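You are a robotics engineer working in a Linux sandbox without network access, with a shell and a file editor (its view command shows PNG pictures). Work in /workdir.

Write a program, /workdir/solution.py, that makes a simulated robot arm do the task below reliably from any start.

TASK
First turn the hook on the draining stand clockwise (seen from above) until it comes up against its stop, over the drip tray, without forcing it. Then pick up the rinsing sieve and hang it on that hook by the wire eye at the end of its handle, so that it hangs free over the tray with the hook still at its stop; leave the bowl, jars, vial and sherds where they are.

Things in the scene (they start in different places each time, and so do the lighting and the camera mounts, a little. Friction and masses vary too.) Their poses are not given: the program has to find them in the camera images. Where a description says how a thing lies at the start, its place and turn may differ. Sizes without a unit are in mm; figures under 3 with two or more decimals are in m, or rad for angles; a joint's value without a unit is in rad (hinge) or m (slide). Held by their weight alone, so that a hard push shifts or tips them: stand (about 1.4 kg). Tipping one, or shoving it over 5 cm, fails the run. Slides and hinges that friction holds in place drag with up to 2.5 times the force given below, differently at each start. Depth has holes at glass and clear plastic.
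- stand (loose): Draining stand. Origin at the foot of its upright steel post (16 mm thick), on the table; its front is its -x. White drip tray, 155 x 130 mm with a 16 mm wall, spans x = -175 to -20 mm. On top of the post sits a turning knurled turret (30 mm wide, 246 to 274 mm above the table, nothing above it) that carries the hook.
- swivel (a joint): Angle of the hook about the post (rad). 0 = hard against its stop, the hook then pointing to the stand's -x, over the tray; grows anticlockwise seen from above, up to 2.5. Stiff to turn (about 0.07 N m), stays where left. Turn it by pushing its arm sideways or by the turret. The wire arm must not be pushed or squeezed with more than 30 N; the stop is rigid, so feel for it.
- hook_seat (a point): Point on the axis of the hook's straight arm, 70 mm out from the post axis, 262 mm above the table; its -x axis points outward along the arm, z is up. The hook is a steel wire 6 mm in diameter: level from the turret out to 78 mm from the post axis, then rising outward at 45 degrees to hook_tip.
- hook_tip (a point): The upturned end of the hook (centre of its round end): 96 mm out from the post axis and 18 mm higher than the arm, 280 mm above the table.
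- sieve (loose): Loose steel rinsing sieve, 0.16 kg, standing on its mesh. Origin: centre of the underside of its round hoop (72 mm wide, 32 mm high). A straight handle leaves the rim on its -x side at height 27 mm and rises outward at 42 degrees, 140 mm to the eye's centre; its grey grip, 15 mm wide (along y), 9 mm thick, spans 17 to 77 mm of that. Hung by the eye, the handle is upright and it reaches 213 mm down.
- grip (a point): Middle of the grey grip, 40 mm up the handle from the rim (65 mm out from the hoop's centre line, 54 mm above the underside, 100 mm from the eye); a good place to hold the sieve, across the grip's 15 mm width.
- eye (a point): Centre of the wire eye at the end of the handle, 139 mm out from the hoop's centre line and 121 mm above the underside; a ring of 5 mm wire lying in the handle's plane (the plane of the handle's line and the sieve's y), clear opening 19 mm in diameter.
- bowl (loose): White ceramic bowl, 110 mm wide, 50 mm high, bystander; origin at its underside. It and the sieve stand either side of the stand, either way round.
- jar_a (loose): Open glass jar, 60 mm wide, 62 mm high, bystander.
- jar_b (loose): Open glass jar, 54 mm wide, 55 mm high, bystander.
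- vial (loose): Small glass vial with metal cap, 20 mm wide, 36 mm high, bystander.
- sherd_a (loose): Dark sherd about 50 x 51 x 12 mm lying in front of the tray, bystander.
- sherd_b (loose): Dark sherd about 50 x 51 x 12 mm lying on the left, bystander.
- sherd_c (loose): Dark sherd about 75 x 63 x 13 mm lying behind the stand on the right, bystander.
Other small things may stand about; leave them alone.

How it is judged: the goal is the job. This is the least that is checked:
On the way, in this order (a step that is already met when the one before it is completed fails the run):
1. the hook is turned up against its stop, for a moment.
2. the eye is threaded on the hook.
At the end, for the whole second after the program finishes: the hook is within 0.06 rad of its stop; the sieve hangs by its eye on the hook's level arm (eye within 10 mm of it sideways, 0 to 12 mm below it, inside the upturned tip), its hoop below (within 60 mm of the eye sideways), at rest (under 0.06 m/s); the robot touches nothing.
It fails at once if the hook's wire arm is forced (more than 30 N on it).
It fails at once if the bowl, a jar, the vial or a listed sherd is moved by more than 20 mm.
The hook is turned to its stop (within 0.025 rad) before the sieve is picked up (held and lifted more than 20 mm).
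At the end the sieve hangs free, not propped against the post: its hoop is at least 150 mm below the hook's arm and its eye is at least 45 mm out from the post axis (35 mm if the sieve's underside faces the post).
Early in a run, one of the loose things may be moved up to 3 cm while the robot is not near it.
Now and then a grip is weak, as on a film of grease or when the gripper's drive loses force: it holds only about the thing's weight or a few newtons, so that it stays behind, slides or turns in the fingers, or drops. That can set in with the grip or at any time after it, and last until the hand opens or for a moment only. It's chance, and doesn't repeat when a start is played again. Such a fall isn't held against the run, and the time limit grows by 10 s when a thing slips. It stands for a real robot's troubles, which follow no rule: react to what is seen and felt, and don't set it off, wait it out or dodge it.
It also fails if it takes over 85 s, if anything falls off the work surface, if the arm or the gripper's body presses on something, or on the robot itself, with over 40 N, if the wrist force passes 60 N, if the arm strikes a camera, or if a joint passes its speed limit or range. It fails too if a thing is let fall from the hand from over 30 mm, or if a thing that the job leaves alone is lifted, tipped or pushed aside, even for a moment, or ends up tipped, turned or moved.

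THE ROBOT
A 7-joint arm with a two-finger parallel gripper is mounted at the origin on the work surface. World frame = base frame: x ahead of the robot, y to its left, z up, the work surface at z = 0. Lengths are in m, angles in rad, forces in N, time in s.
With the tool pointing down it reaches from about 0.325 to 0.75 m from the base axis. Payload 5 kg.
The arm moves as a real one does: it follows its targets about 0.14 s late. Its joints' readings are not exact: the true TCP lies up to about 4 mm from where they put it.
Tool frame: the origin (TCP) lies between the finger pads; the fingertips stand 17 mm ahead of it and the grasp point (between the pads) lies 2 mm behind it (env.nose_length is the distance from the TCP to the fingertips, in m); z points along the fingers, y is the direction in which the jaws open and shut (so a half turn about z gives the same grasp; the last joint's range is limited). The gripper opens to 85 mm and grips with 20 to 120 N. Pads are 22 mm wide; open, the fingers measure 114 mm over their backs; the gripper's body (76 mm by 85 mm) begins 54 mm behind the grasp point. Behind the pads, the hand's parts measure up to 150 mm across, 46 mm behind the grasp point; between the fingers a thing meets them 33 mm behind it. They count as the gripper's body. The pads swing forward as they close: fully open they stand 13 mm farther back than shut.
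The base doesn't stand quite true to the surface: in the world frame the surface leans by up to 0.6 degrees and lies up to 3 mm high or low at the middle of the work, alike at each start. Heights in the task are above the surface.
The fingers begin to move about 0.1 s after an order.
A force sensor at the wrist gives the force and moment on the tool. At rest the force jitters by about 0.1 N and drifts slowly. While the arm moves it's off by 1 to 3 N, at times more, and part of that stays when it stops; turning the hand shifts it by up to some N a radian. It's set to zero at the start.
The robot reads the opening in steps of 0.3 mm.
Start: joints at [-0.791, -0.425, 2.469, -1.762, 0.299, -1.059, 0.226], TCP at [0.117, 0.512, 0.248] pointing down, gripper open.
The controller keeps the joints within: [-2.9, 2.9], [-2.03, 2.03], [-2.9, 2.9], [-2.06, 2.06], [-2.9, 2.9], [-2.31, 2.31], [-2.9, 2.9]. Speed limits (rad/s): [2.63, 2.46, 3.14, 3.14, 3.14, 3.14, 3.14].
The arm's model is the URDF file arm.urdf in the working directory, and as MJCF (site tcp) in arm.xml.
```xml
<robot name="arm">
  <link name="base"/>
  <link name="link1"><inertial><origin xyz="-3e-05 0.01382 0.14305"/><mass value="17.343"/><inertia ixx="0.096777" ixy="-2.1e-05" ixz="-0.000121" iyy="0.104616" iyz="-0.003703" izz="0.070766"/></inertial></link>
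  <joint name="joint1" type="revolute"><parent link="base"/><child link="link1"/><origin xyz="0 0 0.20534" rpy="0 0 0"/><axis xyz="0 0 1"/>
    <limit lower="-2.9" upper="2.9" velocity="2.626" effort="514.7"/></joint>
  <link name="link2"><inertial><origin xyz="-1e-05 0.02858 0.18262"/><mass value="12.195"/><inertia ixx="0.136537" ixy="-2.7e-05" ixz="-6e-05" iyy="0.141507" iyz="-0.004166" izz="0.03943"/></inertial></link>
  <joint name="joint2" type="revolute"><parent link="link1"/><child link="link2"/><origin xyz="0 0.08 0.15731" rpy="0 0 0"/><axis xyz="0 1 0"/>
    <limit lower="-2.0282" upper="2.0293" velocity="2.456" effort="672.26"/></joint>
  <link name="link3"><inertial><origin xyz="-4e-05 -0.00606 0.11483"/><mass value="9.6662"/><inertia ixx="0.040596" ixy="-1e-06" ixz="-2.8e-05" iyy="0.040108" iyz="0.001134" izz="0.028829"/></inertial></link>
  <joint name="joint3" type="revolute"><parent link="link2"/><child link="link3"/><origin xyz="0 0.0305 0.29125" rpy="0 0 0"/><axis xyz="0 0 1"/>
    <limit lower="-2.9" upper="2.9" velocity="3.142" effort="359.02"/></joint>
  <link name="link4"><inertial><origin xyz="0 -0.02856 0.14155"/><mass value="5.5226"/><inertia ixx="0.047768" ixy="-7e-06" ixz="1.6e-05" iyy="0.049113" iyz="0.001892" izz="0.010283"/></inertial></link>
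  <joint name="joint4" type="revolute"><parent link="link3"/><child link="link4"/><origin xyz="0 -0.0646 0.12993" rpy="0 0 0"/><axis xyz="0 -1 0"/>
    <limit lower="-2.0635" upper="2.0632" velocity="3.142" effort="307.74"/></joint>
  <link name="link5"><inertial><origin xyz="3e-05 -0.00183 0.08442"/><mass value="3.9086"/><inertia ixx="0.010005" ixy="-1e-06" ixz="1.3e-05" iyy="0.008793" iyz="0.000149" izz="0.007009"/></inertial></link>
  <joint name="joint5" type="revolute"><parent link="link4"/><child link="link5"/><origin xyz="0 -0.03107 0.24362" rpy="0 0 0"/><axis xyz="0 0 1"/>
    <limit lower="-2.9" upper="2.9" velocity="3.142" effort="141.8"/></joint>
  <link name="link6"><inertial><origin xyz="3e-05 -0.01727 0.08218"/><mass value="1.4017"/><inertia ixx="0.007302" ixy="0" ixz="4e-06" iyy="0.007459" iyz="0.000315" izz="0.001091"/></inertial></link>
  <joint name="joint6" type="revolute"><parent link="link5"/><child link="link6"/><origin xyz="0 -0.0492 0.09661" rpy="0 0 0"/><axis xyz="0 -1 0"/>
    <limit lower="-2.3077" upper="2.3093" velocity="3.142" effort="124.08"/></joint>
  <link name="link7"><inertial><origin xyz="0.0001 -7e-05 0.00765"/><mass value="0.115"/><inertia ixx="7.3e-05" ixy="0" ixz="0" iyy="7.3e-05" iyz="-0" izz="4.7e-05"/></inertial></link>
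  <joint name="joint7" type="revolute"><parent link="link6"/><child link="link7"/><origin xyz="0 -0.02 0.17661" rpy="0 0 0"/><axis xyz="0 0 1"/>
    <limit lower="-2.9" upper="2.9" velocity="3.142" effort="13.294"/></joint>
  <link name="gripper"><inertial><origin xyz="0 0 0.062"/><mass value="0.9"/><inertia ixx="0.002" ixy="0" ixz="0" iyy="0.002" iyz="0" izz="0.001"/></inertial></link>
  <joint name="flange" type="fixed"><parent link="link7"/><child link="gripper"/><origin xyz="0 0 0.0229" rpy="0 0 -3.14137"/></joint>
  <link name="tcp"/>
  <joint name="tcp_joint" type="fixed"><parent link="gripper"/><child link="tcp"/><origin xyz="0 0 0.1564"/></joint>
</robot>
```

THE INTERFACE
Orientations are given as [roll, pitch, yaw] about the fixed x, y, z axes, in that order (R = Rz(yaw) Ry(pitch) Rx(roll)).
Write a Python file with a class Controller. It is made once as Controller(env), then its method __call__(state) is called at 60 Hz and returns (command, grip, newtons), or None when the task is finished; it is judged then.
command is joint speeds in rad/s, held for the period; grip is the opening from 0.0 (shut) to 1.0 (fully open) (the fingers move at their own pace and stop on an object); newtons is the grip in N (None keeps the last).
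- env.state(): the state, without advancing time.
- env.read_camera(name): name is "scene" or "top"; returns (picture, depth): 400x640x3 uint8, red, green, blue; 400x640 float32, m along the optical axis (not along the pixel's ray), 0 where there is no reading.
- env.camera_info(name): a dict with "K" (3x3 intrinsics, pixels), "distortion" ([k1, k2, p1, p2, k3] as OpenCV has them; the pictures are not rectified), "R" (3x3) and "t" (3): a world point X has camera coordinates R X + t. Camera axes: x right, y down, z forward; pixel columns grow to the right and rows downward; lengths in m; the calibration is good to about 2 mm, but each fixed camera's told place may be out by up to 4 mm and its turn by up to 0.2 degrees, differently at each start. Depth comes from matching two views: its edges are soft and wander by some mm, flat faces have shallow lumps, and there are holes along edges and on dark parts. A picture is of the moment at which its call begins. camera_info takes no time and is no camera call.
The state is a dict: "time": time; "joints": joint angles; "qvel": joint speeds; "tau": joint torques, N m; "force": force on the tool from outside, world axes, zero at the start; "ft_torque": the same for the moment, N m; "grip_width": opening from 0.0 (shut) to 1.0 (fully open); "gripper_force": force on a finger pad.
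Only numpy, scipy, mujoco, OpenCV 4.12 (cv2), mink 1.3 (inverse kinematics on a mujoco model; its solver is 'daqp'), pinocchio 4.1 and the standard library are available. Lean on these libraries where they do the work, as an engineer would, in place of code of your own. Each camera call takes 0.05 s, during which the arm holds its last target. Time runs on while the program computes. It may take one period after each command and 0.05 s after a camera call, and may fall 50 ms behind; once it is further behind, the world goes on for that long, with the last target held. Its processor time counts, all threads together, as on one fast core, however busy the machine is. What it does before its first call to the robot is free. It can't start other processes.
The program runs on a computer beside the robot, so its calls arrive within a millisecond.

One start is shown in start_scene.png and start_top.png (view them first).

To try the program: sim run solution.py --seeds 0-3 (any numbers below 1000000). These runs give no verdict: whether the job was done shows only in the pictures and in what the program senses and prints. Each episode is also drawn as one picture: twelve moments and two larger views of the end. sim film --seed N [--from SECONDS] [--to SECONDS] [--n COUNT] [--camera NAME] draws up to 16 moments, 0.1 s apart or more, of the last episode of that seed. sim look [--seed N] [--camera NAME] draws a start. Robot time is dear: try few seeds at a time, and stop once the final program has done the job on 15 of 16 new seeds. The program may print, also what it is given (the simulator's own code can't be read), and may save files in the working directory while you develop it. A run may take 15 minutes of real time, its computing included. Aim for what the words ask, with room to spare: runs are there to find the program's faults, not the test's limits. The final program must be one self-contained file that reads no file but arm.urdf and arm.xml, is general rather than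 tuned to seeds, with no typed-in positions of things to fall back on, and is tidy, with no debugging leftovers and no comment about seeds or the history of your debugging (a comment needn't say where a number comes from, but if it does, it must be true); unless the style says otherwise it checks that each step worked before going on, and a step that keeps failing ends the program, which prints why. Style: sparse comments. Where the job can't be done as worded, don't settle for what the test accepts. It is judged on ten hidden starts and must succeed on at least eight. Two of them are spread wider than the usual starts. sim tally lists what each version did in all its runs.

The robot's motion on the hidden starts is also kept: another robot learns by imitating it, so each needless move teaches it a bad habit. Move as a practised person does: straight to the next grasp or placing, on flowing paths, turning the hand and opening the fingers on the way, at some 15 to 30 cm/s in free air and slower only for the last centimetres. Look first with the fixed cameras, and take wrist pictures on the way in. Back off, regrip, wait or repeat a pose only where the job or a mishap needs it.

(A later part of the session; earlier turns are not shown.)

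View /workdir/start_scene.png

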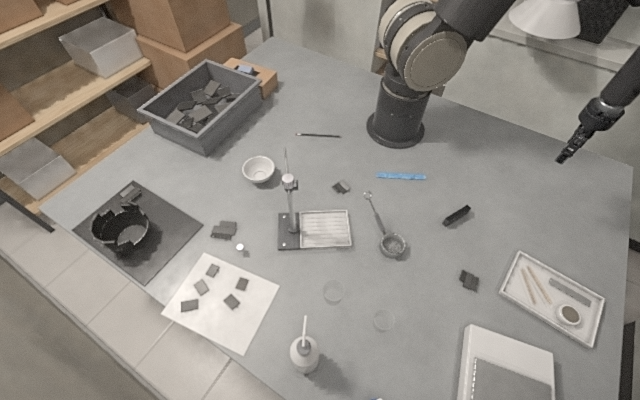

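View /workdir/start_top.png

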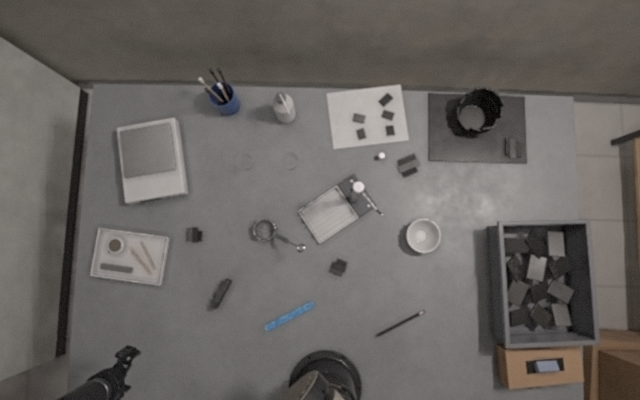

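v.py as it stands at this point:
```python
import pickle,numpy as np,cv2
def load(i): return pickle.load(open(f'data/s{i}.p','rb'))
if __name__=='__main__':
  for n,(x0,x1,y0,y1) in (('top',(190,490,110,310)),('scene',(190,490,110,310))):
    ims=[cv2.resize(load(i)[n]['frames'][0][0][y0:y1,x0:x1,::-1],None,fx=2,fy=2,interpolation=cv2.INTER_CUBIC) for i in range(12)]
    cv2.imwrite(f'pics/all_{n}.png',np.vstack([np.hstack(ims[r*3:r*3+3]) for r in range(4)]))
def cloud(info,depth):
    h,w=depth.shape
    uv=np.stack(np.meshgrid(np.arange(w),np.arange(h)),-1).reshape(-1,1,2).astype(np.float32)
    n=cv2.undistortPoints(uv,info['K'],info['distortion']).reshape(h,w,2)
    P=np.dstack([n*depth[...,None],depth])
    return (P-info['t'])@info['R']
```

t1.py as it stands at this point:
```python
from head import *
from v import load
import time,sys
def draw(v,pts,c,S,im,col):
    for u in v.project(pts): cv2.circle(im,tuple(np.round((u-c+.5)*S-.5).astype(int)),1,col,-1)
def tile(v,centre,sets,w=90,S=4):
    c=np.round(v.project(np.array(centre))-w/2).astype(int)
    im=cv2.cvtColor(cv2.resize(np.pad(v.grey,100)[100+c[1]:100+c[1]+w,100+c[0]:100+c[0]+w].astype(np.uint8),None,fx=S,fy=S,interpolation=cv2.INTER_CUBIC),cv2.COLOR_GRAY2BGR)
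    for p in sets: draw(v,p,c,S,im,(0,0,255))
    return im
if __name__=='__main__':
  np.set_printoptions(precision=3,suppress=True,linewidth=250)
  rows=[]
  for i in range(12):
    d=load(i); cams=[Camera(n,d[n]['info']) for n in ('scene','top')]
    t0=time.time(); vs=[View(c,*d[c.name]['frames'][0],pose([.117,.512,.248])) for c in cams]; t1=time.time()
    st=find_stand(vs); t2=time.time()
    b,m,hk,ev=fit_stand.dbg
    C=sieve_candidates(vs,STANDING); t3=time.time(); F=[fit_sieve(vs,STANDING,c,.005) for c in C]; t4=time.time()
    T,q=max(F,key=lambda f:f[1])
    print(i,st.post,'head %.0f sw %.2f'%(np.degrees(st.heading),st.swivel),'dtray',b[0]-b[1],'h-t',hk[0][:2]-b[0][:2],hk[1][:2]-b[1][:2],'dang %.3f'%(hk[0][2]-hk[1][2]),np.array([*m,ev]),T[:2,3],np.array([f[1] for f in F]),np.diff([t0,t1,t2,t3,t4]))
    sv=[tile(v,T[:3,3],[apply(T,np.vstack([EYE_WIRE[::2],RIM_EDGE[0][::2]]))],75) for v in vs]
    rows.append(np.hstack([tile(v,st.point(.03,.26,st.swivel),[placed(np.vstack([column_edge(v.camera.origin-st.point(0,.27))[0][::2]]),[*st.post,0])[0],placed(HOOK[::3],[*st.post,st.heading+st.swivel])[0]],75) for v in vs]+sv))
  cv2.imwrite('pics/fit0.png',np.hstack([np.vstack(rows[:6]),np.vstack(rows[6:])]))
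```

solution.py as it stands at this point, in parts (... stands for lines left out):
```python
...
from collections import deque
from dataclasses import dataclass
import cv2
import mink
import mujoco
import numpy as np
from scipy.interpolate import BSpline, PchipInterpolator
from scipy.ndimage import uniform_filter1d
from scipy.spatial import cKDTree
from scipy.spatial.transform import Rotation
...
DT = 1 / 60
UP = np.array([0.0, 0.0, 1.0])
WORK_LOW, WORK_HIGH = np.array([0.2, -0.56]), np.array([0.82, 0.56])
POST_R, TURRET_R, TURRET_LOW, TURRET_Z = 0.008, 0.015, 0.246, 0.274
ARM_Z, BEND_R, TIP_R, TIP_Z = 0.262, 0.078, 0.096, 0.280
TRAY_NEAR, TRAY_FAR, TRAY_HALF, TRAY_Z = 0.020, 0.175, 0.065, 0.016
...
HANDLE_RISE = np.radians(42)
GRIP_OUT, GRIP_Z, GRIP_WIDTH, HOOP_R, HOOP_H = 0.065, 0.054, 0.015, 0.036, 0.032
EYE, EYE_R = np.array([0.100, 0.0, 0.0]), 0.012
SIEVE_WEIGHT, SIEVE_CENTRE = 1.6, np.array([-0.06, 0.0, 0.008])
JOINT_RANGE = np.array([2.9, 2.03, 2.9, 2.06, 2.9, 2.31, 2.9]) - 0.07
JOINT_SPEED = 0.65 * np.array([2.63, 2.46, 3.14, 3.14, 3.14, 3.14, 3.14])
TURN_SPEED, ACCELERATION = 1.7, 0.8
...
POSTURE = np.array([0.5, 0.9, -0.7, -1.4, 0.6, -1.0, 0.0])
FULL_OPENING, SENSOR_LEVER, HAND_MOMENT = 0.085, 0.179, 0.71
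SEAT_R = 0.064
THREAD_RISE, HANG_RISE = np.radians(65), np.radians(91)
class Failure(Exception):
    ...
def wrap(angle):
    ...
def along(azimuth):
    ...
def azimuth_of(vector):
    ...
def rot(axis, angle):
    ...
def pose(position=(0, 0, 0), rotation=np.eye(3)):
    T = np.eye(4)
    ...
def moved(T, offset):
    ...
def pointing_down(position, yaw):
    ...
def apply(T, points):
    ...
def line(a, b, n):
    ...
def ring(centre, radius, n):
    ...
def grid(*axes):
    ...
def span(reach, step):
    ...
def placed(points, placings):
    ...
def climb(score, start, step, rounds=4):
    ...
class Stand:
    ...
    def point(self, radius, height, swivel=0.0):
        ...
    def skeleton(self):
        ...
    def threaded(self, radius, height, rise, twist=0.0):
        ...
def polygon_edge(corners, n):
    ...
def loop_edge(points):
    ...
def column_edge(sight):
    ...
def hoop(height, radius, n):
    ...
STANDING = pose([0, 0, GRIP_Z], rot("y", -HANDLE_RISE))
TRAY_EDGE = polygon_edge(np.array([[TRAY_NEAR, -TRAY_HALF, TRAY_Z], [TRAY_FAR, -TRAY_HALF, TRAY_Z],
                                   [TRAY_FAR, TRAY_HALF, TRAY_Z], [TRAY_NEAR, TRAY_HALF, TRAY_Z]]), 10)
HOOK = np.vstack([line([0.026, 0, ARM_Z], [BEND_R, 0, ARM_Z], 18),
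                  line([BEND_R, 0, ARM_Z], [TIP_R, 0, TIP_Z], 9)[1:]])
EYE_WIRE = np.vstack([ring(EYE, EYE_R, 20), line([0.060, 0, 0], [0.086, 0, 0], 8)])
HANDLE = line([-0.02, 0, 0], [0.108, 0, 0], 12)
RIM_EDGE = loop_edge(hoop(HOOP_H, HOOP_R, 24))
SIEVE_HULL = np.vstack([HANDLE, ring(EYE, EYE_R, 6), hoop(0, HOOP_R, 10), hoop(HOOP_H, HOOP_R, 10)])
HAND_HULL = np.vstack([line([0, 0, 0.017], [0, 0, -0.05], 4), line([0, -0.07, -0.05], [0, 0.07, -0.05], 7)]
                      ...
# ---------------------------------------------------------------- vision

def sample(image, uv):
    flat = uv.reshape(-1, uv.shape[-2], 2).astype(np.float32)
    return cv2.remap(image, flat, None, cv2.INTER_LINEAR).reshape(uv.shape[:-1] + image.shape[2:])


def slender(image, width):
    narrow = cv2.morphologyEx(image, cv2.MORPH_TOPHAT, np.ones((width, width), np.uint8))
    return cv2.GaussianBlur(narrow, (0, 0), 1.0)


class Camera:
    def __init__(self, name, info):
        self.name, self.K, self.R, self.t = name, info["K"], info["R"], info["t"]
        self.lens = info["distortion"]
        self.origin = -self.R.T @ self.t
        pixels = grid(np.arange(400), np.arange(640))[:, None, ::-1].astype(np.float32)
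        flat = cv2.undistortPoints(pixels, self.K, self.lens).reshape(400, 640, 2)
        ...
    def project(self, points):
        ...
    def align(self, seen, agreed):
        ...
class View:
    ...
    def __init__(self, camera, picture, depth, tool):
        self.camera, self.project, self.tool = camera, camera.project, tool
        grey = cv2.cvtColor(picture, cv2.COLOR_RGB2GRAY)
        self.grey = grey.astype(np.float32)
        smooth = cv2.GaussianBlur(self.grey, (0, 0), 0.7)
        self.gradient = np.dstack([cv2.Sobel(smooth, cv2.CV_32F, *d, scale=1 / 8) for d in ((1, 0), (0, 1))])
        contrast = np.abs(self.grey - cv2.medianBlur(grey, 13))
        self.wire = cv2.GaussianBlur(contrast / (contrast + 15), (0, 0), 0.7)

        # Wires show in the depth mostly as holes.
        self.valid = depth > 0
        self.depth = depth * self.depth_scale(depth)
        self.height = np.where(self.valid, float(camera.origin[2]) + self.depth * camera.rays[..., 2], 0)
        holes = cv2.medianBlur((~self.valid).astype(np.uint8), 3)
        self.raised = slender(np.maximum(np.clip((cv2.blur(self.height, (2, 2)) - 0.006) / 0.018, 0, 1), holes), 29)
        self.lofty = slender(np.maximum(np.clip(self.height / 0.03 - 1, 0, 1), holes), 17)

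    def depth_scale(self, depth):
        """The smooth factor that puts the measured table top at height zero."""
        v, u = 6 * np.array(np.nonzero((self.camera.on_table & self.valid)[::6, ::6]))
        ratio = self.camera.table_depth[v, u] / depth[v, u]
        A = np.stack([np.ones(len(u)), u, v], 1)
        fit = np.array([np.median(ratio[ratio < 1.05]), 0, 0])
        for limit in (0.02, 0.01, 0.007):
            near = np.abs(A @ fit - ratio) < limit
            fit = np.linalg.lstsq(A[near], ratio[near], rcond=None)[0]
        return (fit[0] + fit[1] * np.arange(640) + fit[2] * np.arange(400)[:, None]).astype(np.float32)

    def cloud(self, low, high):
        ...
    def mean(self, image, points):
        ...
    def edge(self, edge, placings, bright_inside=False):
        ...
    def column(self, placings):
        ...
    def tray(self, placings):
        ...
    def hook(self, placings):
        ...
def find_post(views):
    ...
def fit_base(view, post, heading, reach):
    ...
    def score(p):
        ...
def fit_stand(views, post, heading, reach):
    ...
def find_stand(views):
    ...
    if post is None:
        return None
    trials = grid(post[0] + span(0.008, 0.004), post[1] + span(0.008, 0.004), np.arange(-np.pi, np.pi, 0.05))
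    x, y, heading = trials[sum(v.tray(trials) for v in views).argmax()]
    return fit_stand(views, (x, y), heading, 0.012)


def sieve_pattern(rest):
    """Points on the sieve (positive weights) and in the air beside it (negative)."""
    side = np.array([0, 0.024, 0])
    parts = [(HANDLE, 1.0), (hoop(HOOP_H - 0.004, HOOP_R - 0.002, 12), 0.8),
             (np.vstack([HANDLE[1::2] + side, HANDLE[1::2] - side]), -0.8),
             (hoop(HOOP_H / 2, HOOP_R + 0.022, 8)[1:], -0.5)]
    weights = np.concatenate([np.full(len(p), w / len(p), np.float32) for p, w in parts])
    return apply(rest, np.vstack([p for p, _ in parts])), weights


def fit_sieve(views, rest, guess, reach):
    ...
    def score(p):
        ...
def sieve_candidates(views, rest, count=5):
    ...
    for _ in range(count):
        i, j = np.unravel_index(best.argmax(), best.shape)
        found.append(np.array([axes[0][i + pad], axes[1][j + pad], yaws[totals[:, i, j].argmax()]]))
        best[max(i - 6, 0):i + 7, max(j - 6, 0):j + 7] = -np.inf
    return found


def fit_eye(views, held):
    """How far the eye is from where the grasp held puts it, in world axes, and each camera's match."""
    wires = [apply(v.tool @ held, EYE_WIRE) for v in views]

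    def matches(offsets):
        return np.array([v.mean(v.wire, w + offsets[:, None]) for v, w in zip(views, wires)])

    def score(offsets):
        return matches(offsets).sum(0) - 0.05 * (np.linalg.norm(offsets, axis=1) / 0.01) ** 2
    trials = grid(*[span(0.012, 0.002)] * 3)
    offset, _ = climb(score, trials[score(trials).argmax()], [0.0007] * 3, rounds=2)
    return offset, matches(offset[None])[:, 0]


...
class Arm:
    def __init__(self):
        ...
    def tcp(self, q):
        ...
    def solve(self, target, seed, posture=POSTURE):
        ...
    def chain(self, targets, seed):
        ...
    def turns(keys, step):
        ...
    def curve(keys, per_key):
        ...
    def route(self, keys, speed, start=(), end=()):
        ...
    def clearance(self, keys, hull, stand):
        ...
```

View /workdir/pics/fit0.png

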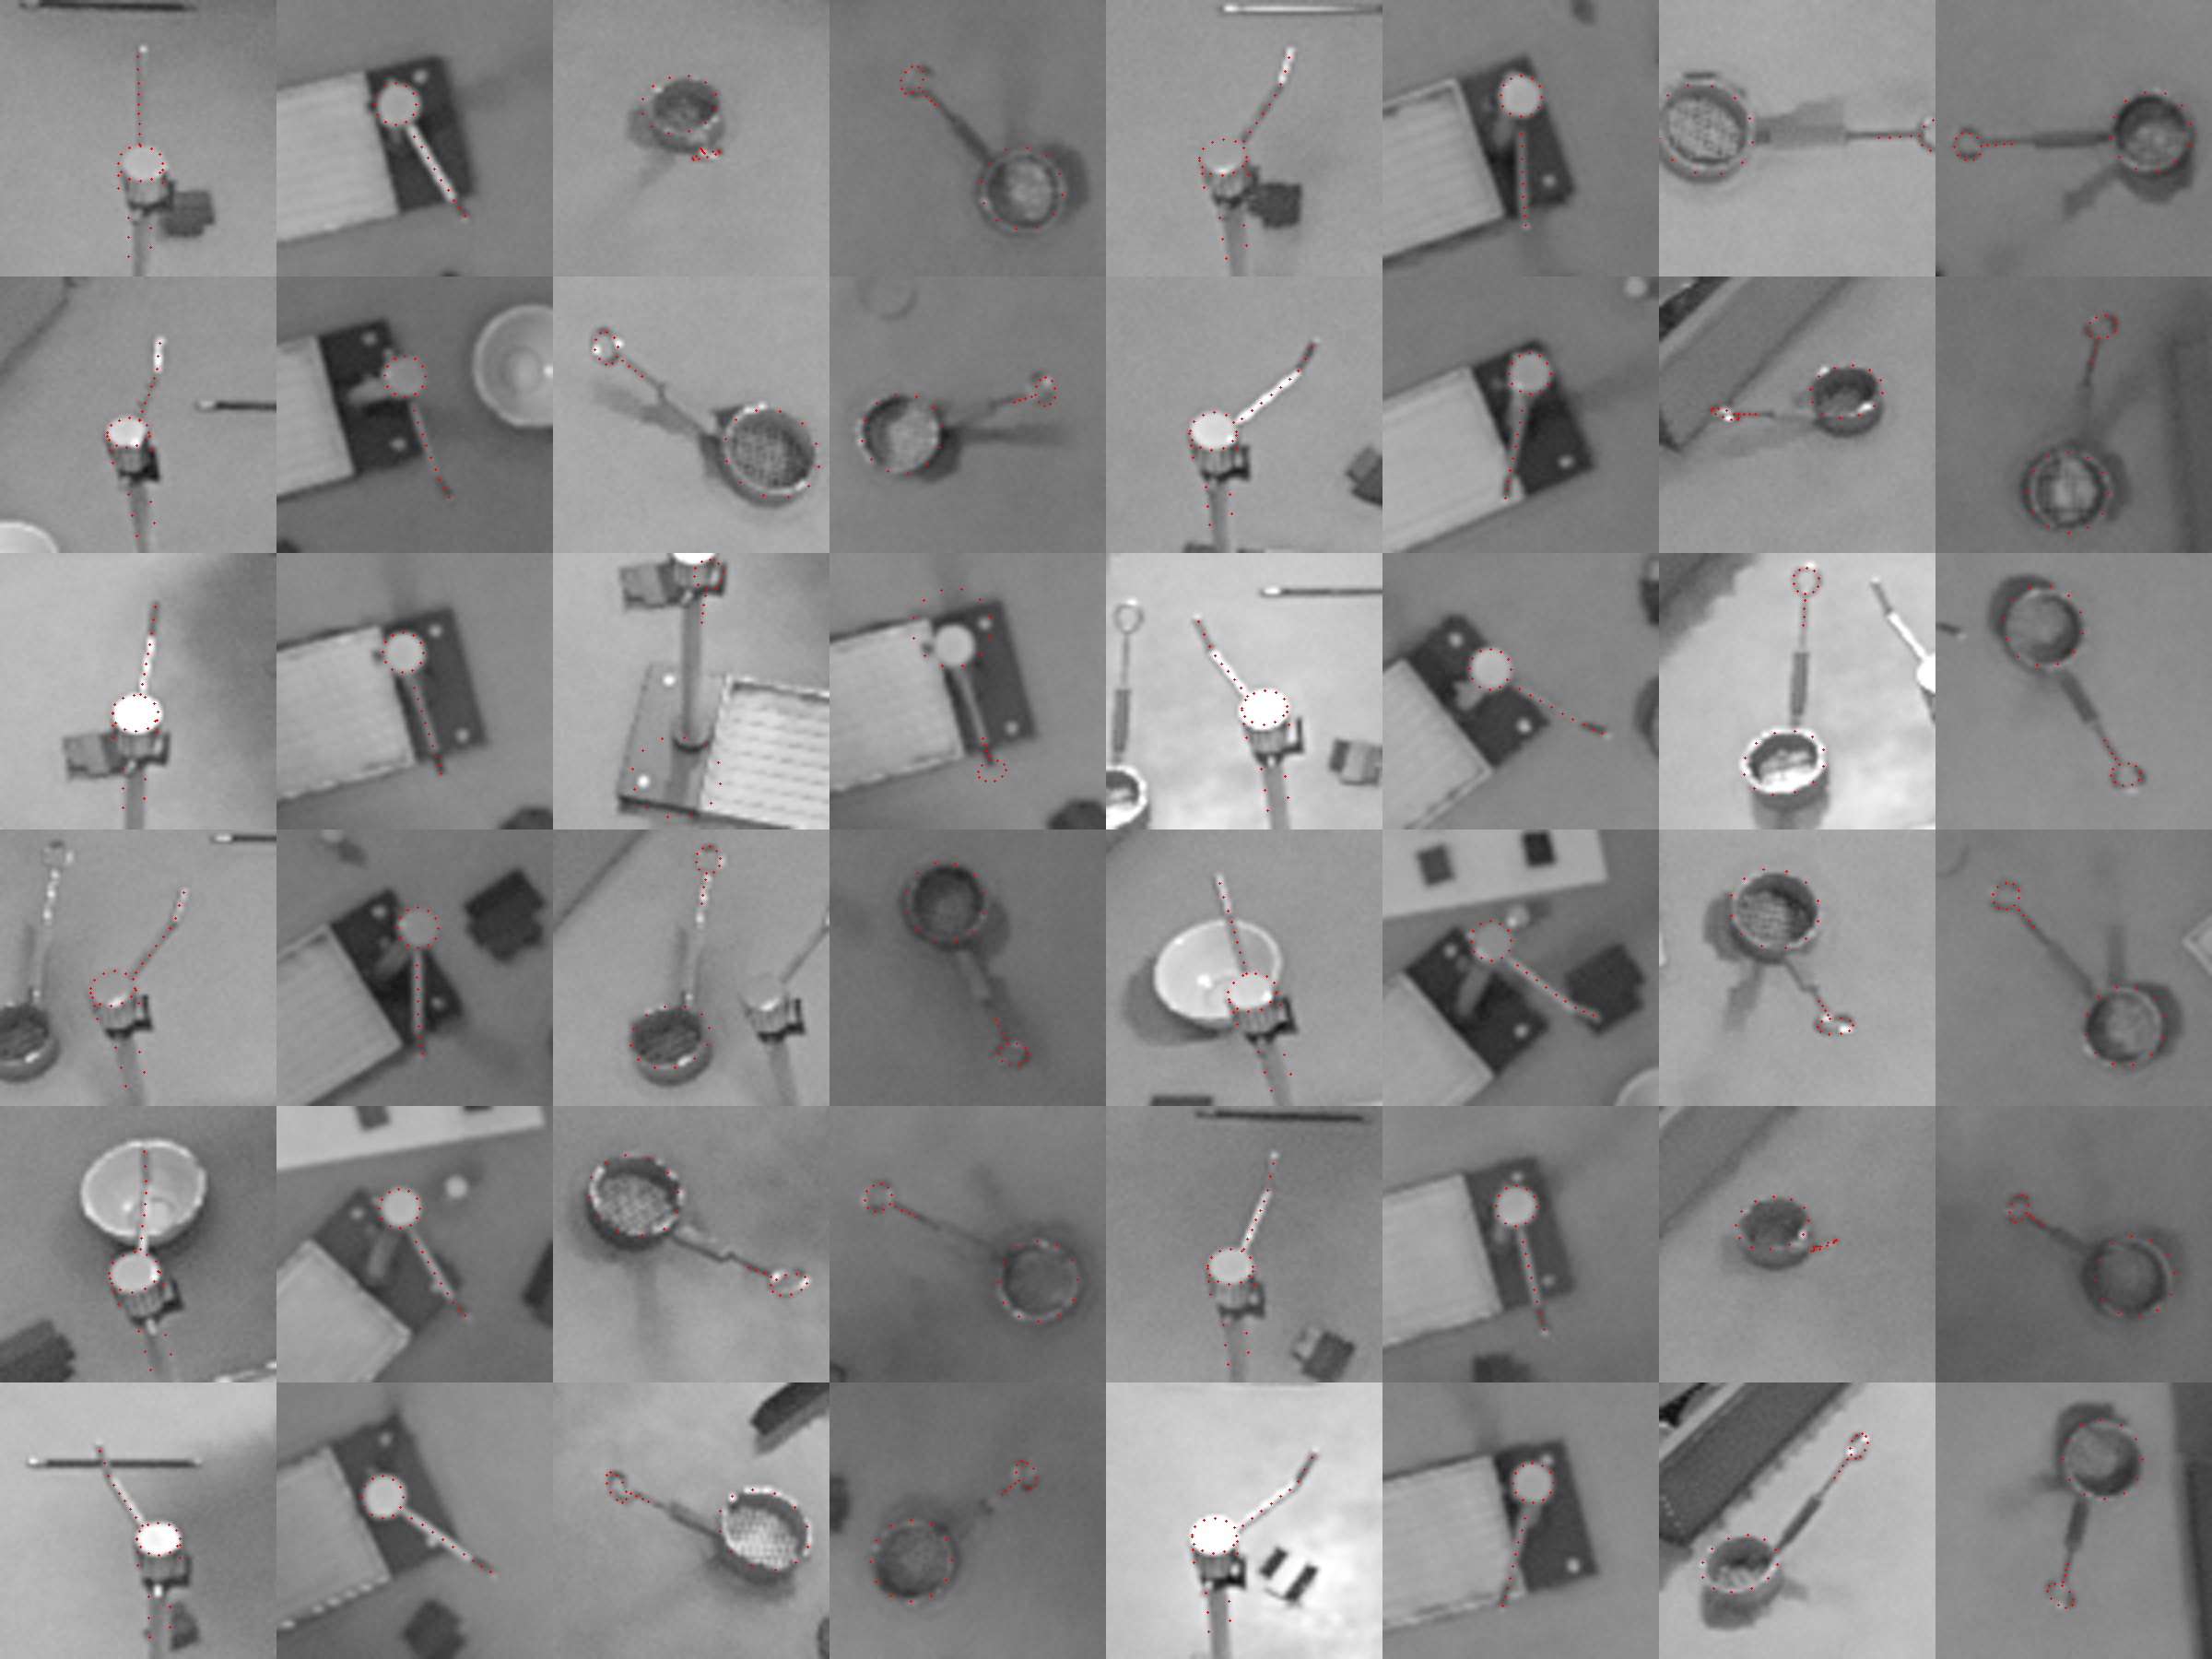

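```bash
cd /workdir; python3 - <<'E'
s=open('head.py').read()
a=s.index("        self.raised = slender("); b=s.index("    def depth_scale")
s=s[:a]+'''        raised = np.maximum(np.clip((cv2.blur(self.height, (2, 2)) - 0.006) / 0.018, 0, 1), holes)
        lofty = np.maximum(np.clip(self.height / 0.03 - 0.7, 0, 1), holes)
        nearby = cv2.dilate(cv2.medianBlur(self.height, 3), np.ones((7, 7), np.uint8))
        self.low = slender(raised, 29) * (nearby < 0.08)
        self.lofty = slender(lofty, 17)
        self.rising = self.lofty * (nearby < 0.16)

'''+s[b:]
a=s.index("def sieve_pattern"); b=s.index("def fit_eye")
s=s[:a]+'''def sieve_parts(rest):
    """For hoop and handle: the map that shows it, points on it, and points in the air beside it."""
    handle, side = apply(rest, HANDLE[2:]), np.array([0, 0.024, 0])
    return [("low", apply(rest, hoop(HOOP_H - 0.004, HOOP_R - 0.002, 12)),
             apply(rest, hoop(HOOP_H / 2, HOOP_R + 0.024, 8)[1:])),
            ("rising", handle, np.vstack([handle[1::2] + side, handle[1::2] - side]))]


def fit_sieve(views, rest, guess, reach):
    """Pose and match of the sieve lying in the pose rest, within reach of the placing guess."""
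    rim, wires = [apply(rest, p) for p in RIM_EDGE], apply(rest, EYE_WIRE)
    parts = sieve_parts(rest)

    def match(p):
        shown = [np.mean([v.mean(getattr(v, name), placed(on, p)) - v.mean(getattr(v, name), placed(off, p))
                          for v in views], 0) for name, on, off in parts]
        return np.sqrt(np.prod(np.maximum(shown, 0), 0))

    def score(p):
        return 2 * match(p) + np.mean([v.mean(v.wire, placed(wires, p)) + v.edge(rim, p) for v in views], 0)
    trials = guess + grid(span(reach, 0.005), span(reach, 0.005), span(0.14, 0.07))
    best, _ = climb(score, trials[match(trials).argmax()], [0.002, 0.002, 0.03], rounds=3)
    return pose([*best[:2], 0], rot("z", best[2])) @ rest, match(best)[0]


def sieve_candidates(views, rest, count=3):
    """The placings on the table at which the depth looks most like the sieve lying in the pose rest."""
    cell, storey, pad = 0.006, 0.012, 26
    axes = [np.arange(low - pad * cell, high + pad * cell, cell) for low, high in zip(WORK_LOW, WORK_HIGH)]
    nx, ny = len(axes[0]) - 2 * pad, len(axes[1]) - 2 * pad
    yaws = np.arange(-np.pi, np.pi, 0.1)
    totals = 1
    for name, on, off in sieve_parts(rest):
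        shown, layers = np.zeros((len(yaws), nx, ny), np.float32), {}
        for points, weight in ((on, 1 / len(on)), (off, -1 / len(off))):
            cells = np.round(placed(points, grid([0], [0], yaws))[..., :2] / cell).astype(int) + pad
            for k, level in enumerate(np.round(points[:, 2] / storey)):
                if level not in layers:
                    plane = grid(*axes, [level * storey]).reshape(len(axes[0]), -1, 3)
                    layers[level] = sum(sample(getattr(v, name), v.project(plane)) for v in views)
                layer = weight * layers[level]
                for total, (i, j) in zip(shown, cells[:, k]):
                    total += layer[i:i + nx, j:j + ny]
        totals = totals * np.maximum(shown, 0)
    best, found = totals.max(0), []
    for _ in range(count):
        i, j = np.unravel_index(best.argmax(), best.shape)
        found.append(np.array([axes[0][i + pad], axes[1][j + pad], yaws[totals[:, i, j].argmax()]]))
        best[max(i - 6, 0):i + 7, max(j - 6, 0):j + 7] = -np.inf
    return found


'''+s[b:]
open('head.py','w').write(s)
E
sed -i 's/sieve_candidates(vs,STANDING)/sieve_candidates(vs,STANDING,5)/' t1.py
OMP_NUM_THREADS=1 python3 t1.py | sed 's/dtray.*dang//'
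```

```text
0 [0.555 0.01 ] head 104 sw 1.88  0.040 [0.791 0.894 3.015] [ 0.486 -0.238] [0.462 0.425 0.36  0.376 0.368] [0.041 0.051 0.042 0.032]
1 [ 0.531 -0.168] head 106 sw 1.64  -0.015 [0.98  0.901 2.917] [0.596 0.213] [0.512 0.449 0.425 0.344 0.334] [0.039 0.04  0.042 0.035]
2 [0.566 0.05 ] head 105 sw 1.63  0.053 [0.902 0.947 3.086] [ 0.533 -0.331] [0.485 0.44  0.396 0.289 0.34 ] [0.032 0.04  0.038 0.034]
3 [ 0.634 -0.13 ] head 122 sw 1.05  -0.007 [0.792 0.764 3.05 ] [ 0.514 -0.338] [0.517 0.446 0.354 0.35  0.35 ] [0.031 0.039 0.053 0.034]
4 [ 0.678 -0.094] head 135 sw 1.29  0.020 [0.949 0.977 3.056] [0.542 0.252] [0.435 0.419 0.361 0.34  0.351] [0.033 0.042 0.041 0.035]
5 [ 0.493 -0.027] head 115 sw 2.10  0.018 [0.953 0.942 3.233] [0.479 0.3  ] [0.62  0.38  0.348 0.4   0.302] [0.032 0.04  0.04  0.034]
6 [ 0.591 -0.071] head 110 sw 1.27  -0.025 [0.822 0.905 3.062] [0.572 0.3  ] [0.504 0.411 0.428 0.379 0.354] [0.032 0.044 0.04  0.037]
7 [ 0.63  -0.035] head 113 sw 0.97  -0.020 [0.914 0.943 3.213] [ 0.465 -0.416] [0.466 0.402 0.307 0.304 0.302] [0.038 0.042 0.049 0.036]
8 [ 0.588 -0.077] head 130 sw 1.95  -0.010 [0.768 0.93  2.895] [ 0.511 -0.301] [0.519 0.392 0.37  0.36  0.366] [0.034 0.044 0.042 0.036]
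9 [ 0.697 -0.117] head 129 sw 1.77  -0.052 [0.851 0.81  3.108] [0.605 0.158] [0.452 0.44  0.386 0.382 0.364] [0.035 0.044 0.047 0.039]
10 [ 0.585 -0.043] head 108 sw 1.51  -0.015 [0.897 0.954 3.102] [ 0.444 -0.358] [0.532 0.463 0.463 0.38  0.349] [0.037 0.045 0.044 0.037]
11 [ 0.575 -0.016] head 103 sw 1.09  0.000 [0.823 0.917 2.993] [ 0.478 -0.407] [0.541 0.432 0.391 0.355 0.349] [0.035 0.045 0.044 0.035]
```

```bash
cd /workdir; cat > t3.py <<'E'
from head import *
from v import load
rows=[]
for i in (9,4):
    d=load(i); cams=[Camera(n,d[n]['info']) for n in ('scene','top')]
    vs=[View(c,*d[c.name]['frames'][0],pose([.117,.512,.248])) for c in cams]; find_stand(vs)
    r=[]
    for v in vs:
        im=(np.dstack([v.grey/600,v.low,v.rising])*255).clip(0,255).astype(np.uint8); im=cv2.resize(im,None,fx=2,fy=2)
        for c in sieve_candidates(vs,STANDING,4):
            T,q=fit_sieve(vs,STANDING,c,.005)
            for u in v.project(apply(T,SIEVE_HULL)): cv2.circle(im,tuple((u*2).astype(int)),1,(255,255,255),-1)
        r.append(im[100:700,200:1100])
    rows.append(np.hstack(r))
cv2.imwrite('pics/m.png',np.vstack(rows))
E
python3 t3.py
```

View /workdir/pics/m.png

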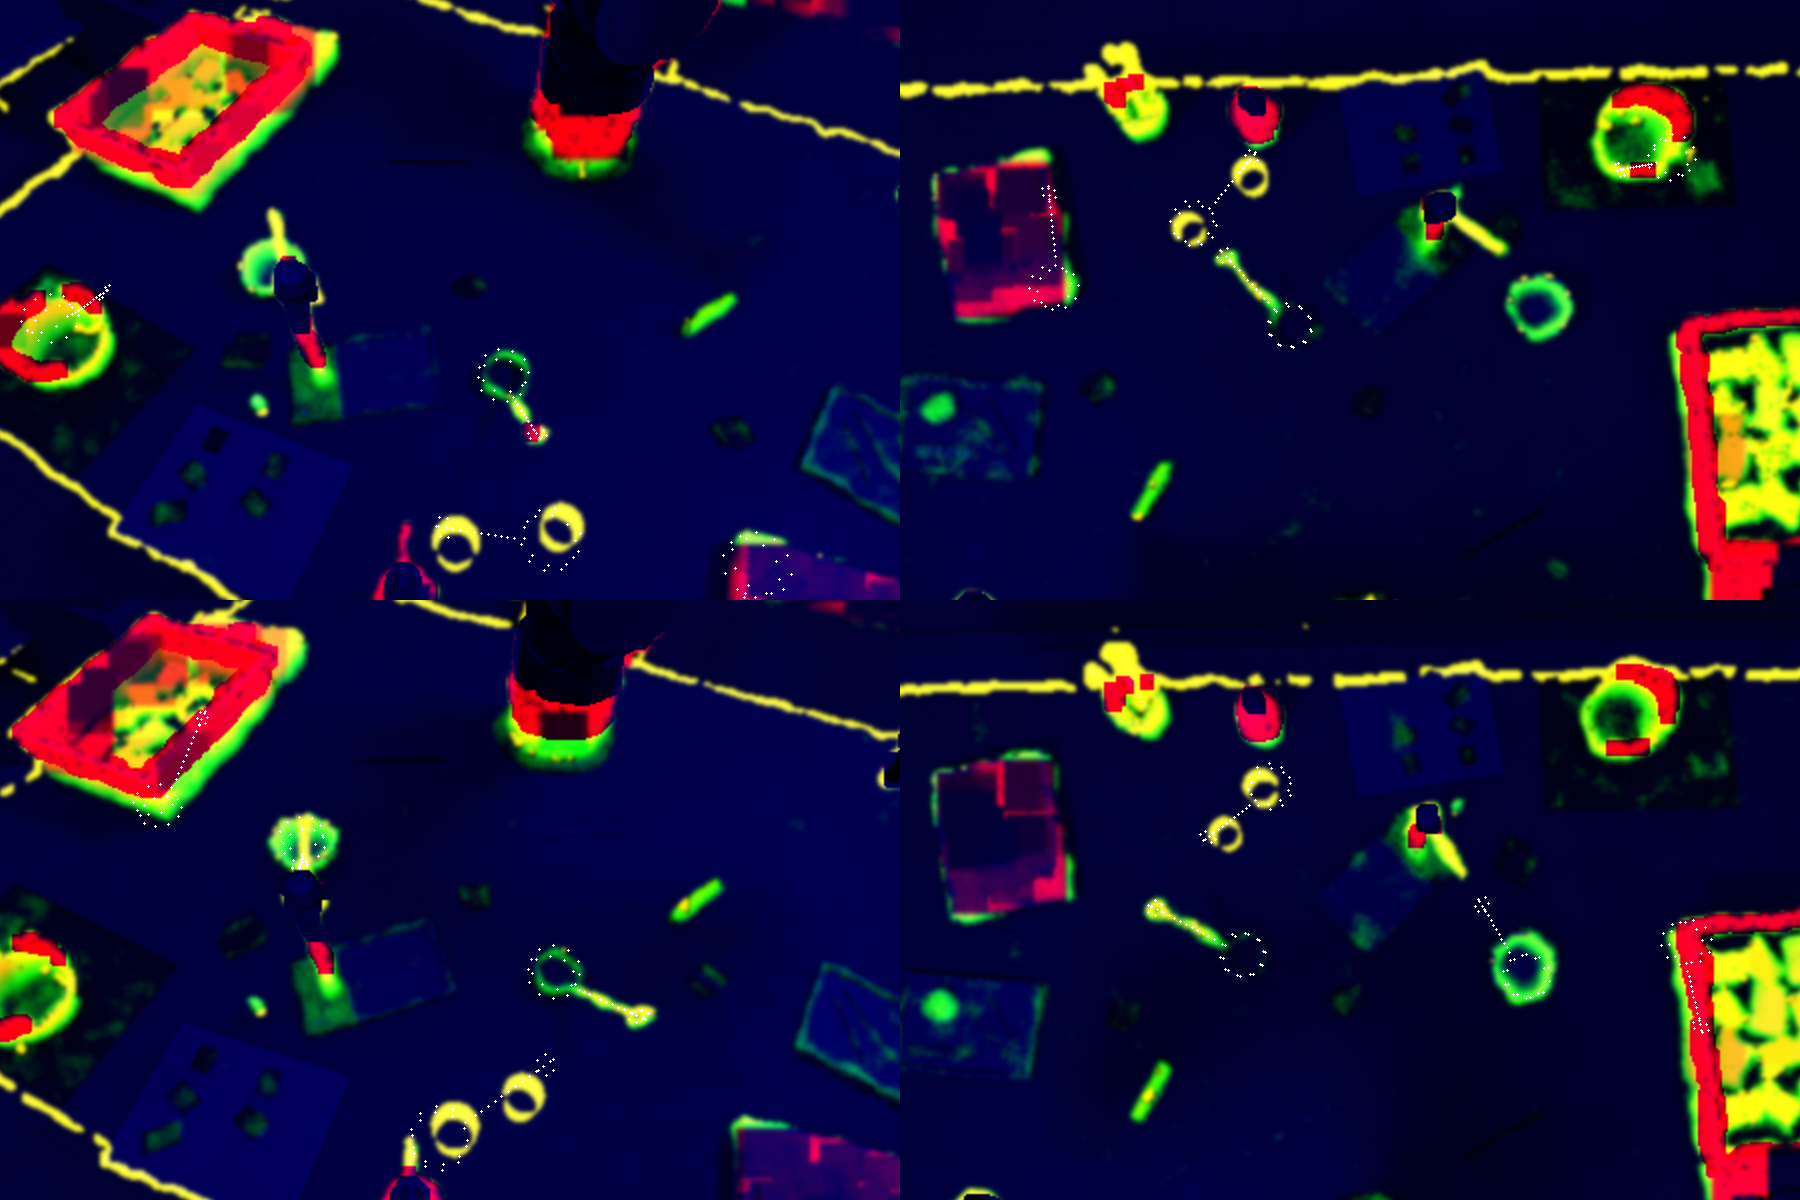

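```bash
cd /workdir; python3 - <<'E'
s=open('head.py').read()
a=s.index("        raised = np.maximum("); b=s.index("    def depth_scale")
s=s[:a]+'''        lofty = np.maximum(np.clip(self.height / 0.025 - 0.5, 0, 1), holes)
        narrow = cv2.morphologyEx(lofty, cv2.MORPH_TOPHAT, np.ones((17, 17), np.uint8))
        self.lofty = cv2.GaussianBlur(narrow, (0, 0), 1.0)
        self.rising = self.lofty * (cv2.dilate(cv2.medianBlur(self.height, 3), np.ones((5, 5), np.uint8)) < 0.16)

'''+s[b:]
a=s.index("def slender"); b=s.index("class Camera"); s=s[:a]+s[b:]
a=s.index("def sieve_parts"); b=s.index("def fit_eye")
s=s[:a]+'''def handle_pattern(rest):
    """Points on the handle and in the air beside it, and which is which."""
    on, side = apply(rest, HANDLE[2:]), np.array([0, 0.026, 0])
    beside = np.vstack([on[1::2] + side, on[1::2] - side])
    return np.vstack([on, beside]), np.repeat([1, 0], len(on))


def fit_sieve(views, rest, guess, reach):
    """Pose and match of the sieve lying in the pose rest, within reach of the placing guess."""
    rim, wires = [apply(rest, p) for p in RIM_EDGE], apply(rest, EYE_WIRE)
    points, wanted = handle_pattern(rest)

    def handle(p):
        misfit = [(sample(v.rising, v.project(placed(points, p))) - wanted) ** 2 for v in views]
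        return 1 - np.sqrt(2 * np.mean(misfit, (0, 2)))

    def score(p):
        return handle(p) + np.mean([0.5 * v.mean(v.wire, placed(wires, p)) + v.edge(rim, p) for v in views], 0)
    trials = guess + grid(span(reach, 0.005), span(reach, 0.005), span(0.14, 0.07))
    best, match = climb(score, trials[score(trials).argmax()], [0.002, 0.002, 0.03], rounds=3)
    fit_sieve.dbg = handle(best)[0]
    return pose([*best[:2], 0], rot("z", best[2])) @ rest, match


def sieve_candidates(views, rest, count=3):
    """The placings on the table that look most like the sieve lying in the pose rest."""
    cell, storey, pad = 0.006, 0.012, 26
    axes = [np.arange(low - pad * cell, high + pad * cell, cell) for low, high in zip(WORK_LOW, WORK_HIGH)]
    nx, ny = len(axes[0]) - 2 * pad, len(axes[1]) - 2 * pad
    yaws = np.arange(-np.pi, np.pi, 0.1)
    handle, wanted = handle_pattern(rest)
    rim = apply(rest, hoop(HOOP_H - 0.004, HOOP_R - 0.002, 10))
    points = np.vstack([handle, rim])
    kinds = [("rising", w) for w in wanted] + [("wire", 0.7)] * len(rim)
    cells = np.round(placed(points, grid([0], [0], yaws))[..., :2] / cell).astype(int) + pad
    misfits, layers = np.zeros((len(yaws), nx, ny), np.float32), {}
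    for k, (name, value) in enumerate(kinds):
        level = round(points[k, 2] / storey)
        if level not in layers:
            plane = grid(*axes, [level * storey]).reshape(len(axes[0]), -1, 3)
            layers[level] = [v.project(plane) for v in views]
        layer = sum((sample(getattr(v, name), uv) - float(value)) ** 2 for v, uv in zip(views, layers[level]))
        for misfit, (i, j) in zip(misfits, cells[:, k]):
            misfit += layer[i:i + nx, j:j + ny]
    least, found = misfits.min(0), []
    for _ in range(count):
        i, j = np.unravel_index(least.argmin(), least.shape)
        found.append(np.array([axes[0][i + pad], axes[1][j + pad], yaws[misfits[:, i, j].argmin()]]))
        least[max(i - 4, 0):i + 5, max(j - 4, 0):j + 5] = np.inf
    return found


'''+s[b:]
open('head.py','w').write(s)
E
sed -i 's/F=\[fit_sieve(vs,STANDING,c,.005) for c in C\]/F=[(*fit_sieve(vs,STANDING,c,.005),fit_sieve.dbg) for c in C]/; s/T,q=max/T,q,_=max/; s/np.array(\[f\[1\] for f in F\])/np.array([f[1] for f in F]),np.array([f[2] for f in F])/' t1.py
OMP_NUM_THREADS=1 python3 t1.py | sed 's/dtray.*dang//'
```

```text
0 [0.555 0.01 ] head 104 sw 1.88  0.040 [0.791 0.894 3.027] [ 0.481 -0.238] [1.437 1.144 1.032 1.121 1.006] [0.87  0.745 0.651 0.674 0.571] [0.03  0.042 0.057 0.025]
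1 [ 0.531 -0.168] head 106 sw 1.64  -0.015 [0.98  0.901 2.926] [0.596 0.213] [1.572 1.201 1.34  1.048 1.243] [0.816 0.736 0.982 0.651 0.918] [0.03  0.041 0.049 0.025]
2 [0.566 0.05 ] head 105 sw 1.63  0.053 [0.902 0.947 3.129] [ 0.533 -0.331] [1.483 1.171 1.106 1.175 1.168] [0.739 0.711 0.58  0.835 0.656] [0.03  0.04  0.04  0.025]
3 [ 0.634 -0.13 ] head 122 sw 1.05  -0.007 [0.792 0.764 3.081] [ 0.512 -0.336] [1.419 1.204 1.119 1.204 1.036] [0.759 0.804 0.684 0.782 0.765] [0.029 0.045 0.051 0.026]
4 [ 0.678 -0.094] head 135 sw 1.29  0.020 [0.949 0.977 3.071] [0.541 0.251] [1.509 0.871 0.796 0.786 0.824] [0.827 0.514 0.474 0.464 0.416] [0.028 0.041 0.048 0.024]
5 [ 0.493 -0.027] head 115 sw 2.10  0.018 [0.953 0.942 3.24 ] [0.48 0.3 ] [1.624 1.132 1.051 0.804 0.885] [0.912 0.771 0.678 0.428 0.484] [0.028 0.04  0.04  0.026]
6 [ 0.591 -0.071] head 110 sw 1.27  -0.025 [0.822 0.905 3.076] [0.572 0.297] [1.483 1.28  1.18  1.189 1.067] [0.759 0.824 0.817 0.637 0.709] [0.031 0.045 0.049 0.027]
7 [ 0.63  -0.035] head 113 sw 0.97  -0.020 [0.914 0.943 3.232] [ 0.464 -0.415] [1.402 1.106 0.781 0.769 0.822] [0.696 0.621 0.542 0.551 0.417] [0.03  0.046 0.042 0.025]
8 [ 0.588 -0.077] head 130 sw 1.95  -0.010 [0.768 0.93  2.927] [ 0.511 -0.301] [1.669 1.377 1.156 1.245 0.966] [0.847 0.771 0.845 0.728 0.516] [0.027 0.039 0.043 0.025]
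9 [ 0.697 -0.117] head 129 sw 1.77  -0.052 [0.851 0.81  3.133] [0.605 0.157] [1.521 1.029 1.009 0.857 0.855] [0.767 0.603 0.446 0.446 0.526] [0.027 0.039 0.05  0.024]
10 [ 0.585 -0.043] head 108 sw 1.51  -0.015 [0.897 0.954 3.128] [ 0.442 -0.356] [1.396 1.321 1.122 1.297 1.05 ] [0.846 0.702 0.734 0.891 0.682] [0.029 0.046 0.056 0.025]
11 [ 0.575 -0.016] head 103 sw 1.09  0.000 [0.823 0.917 3.005] [ 0.477 -0.407] [1.572 1.27  1.247 1.059 1.049] [0.814 0.778 0.779 0.524 0.593] [0.029 0.042 0.053 0.025]
```

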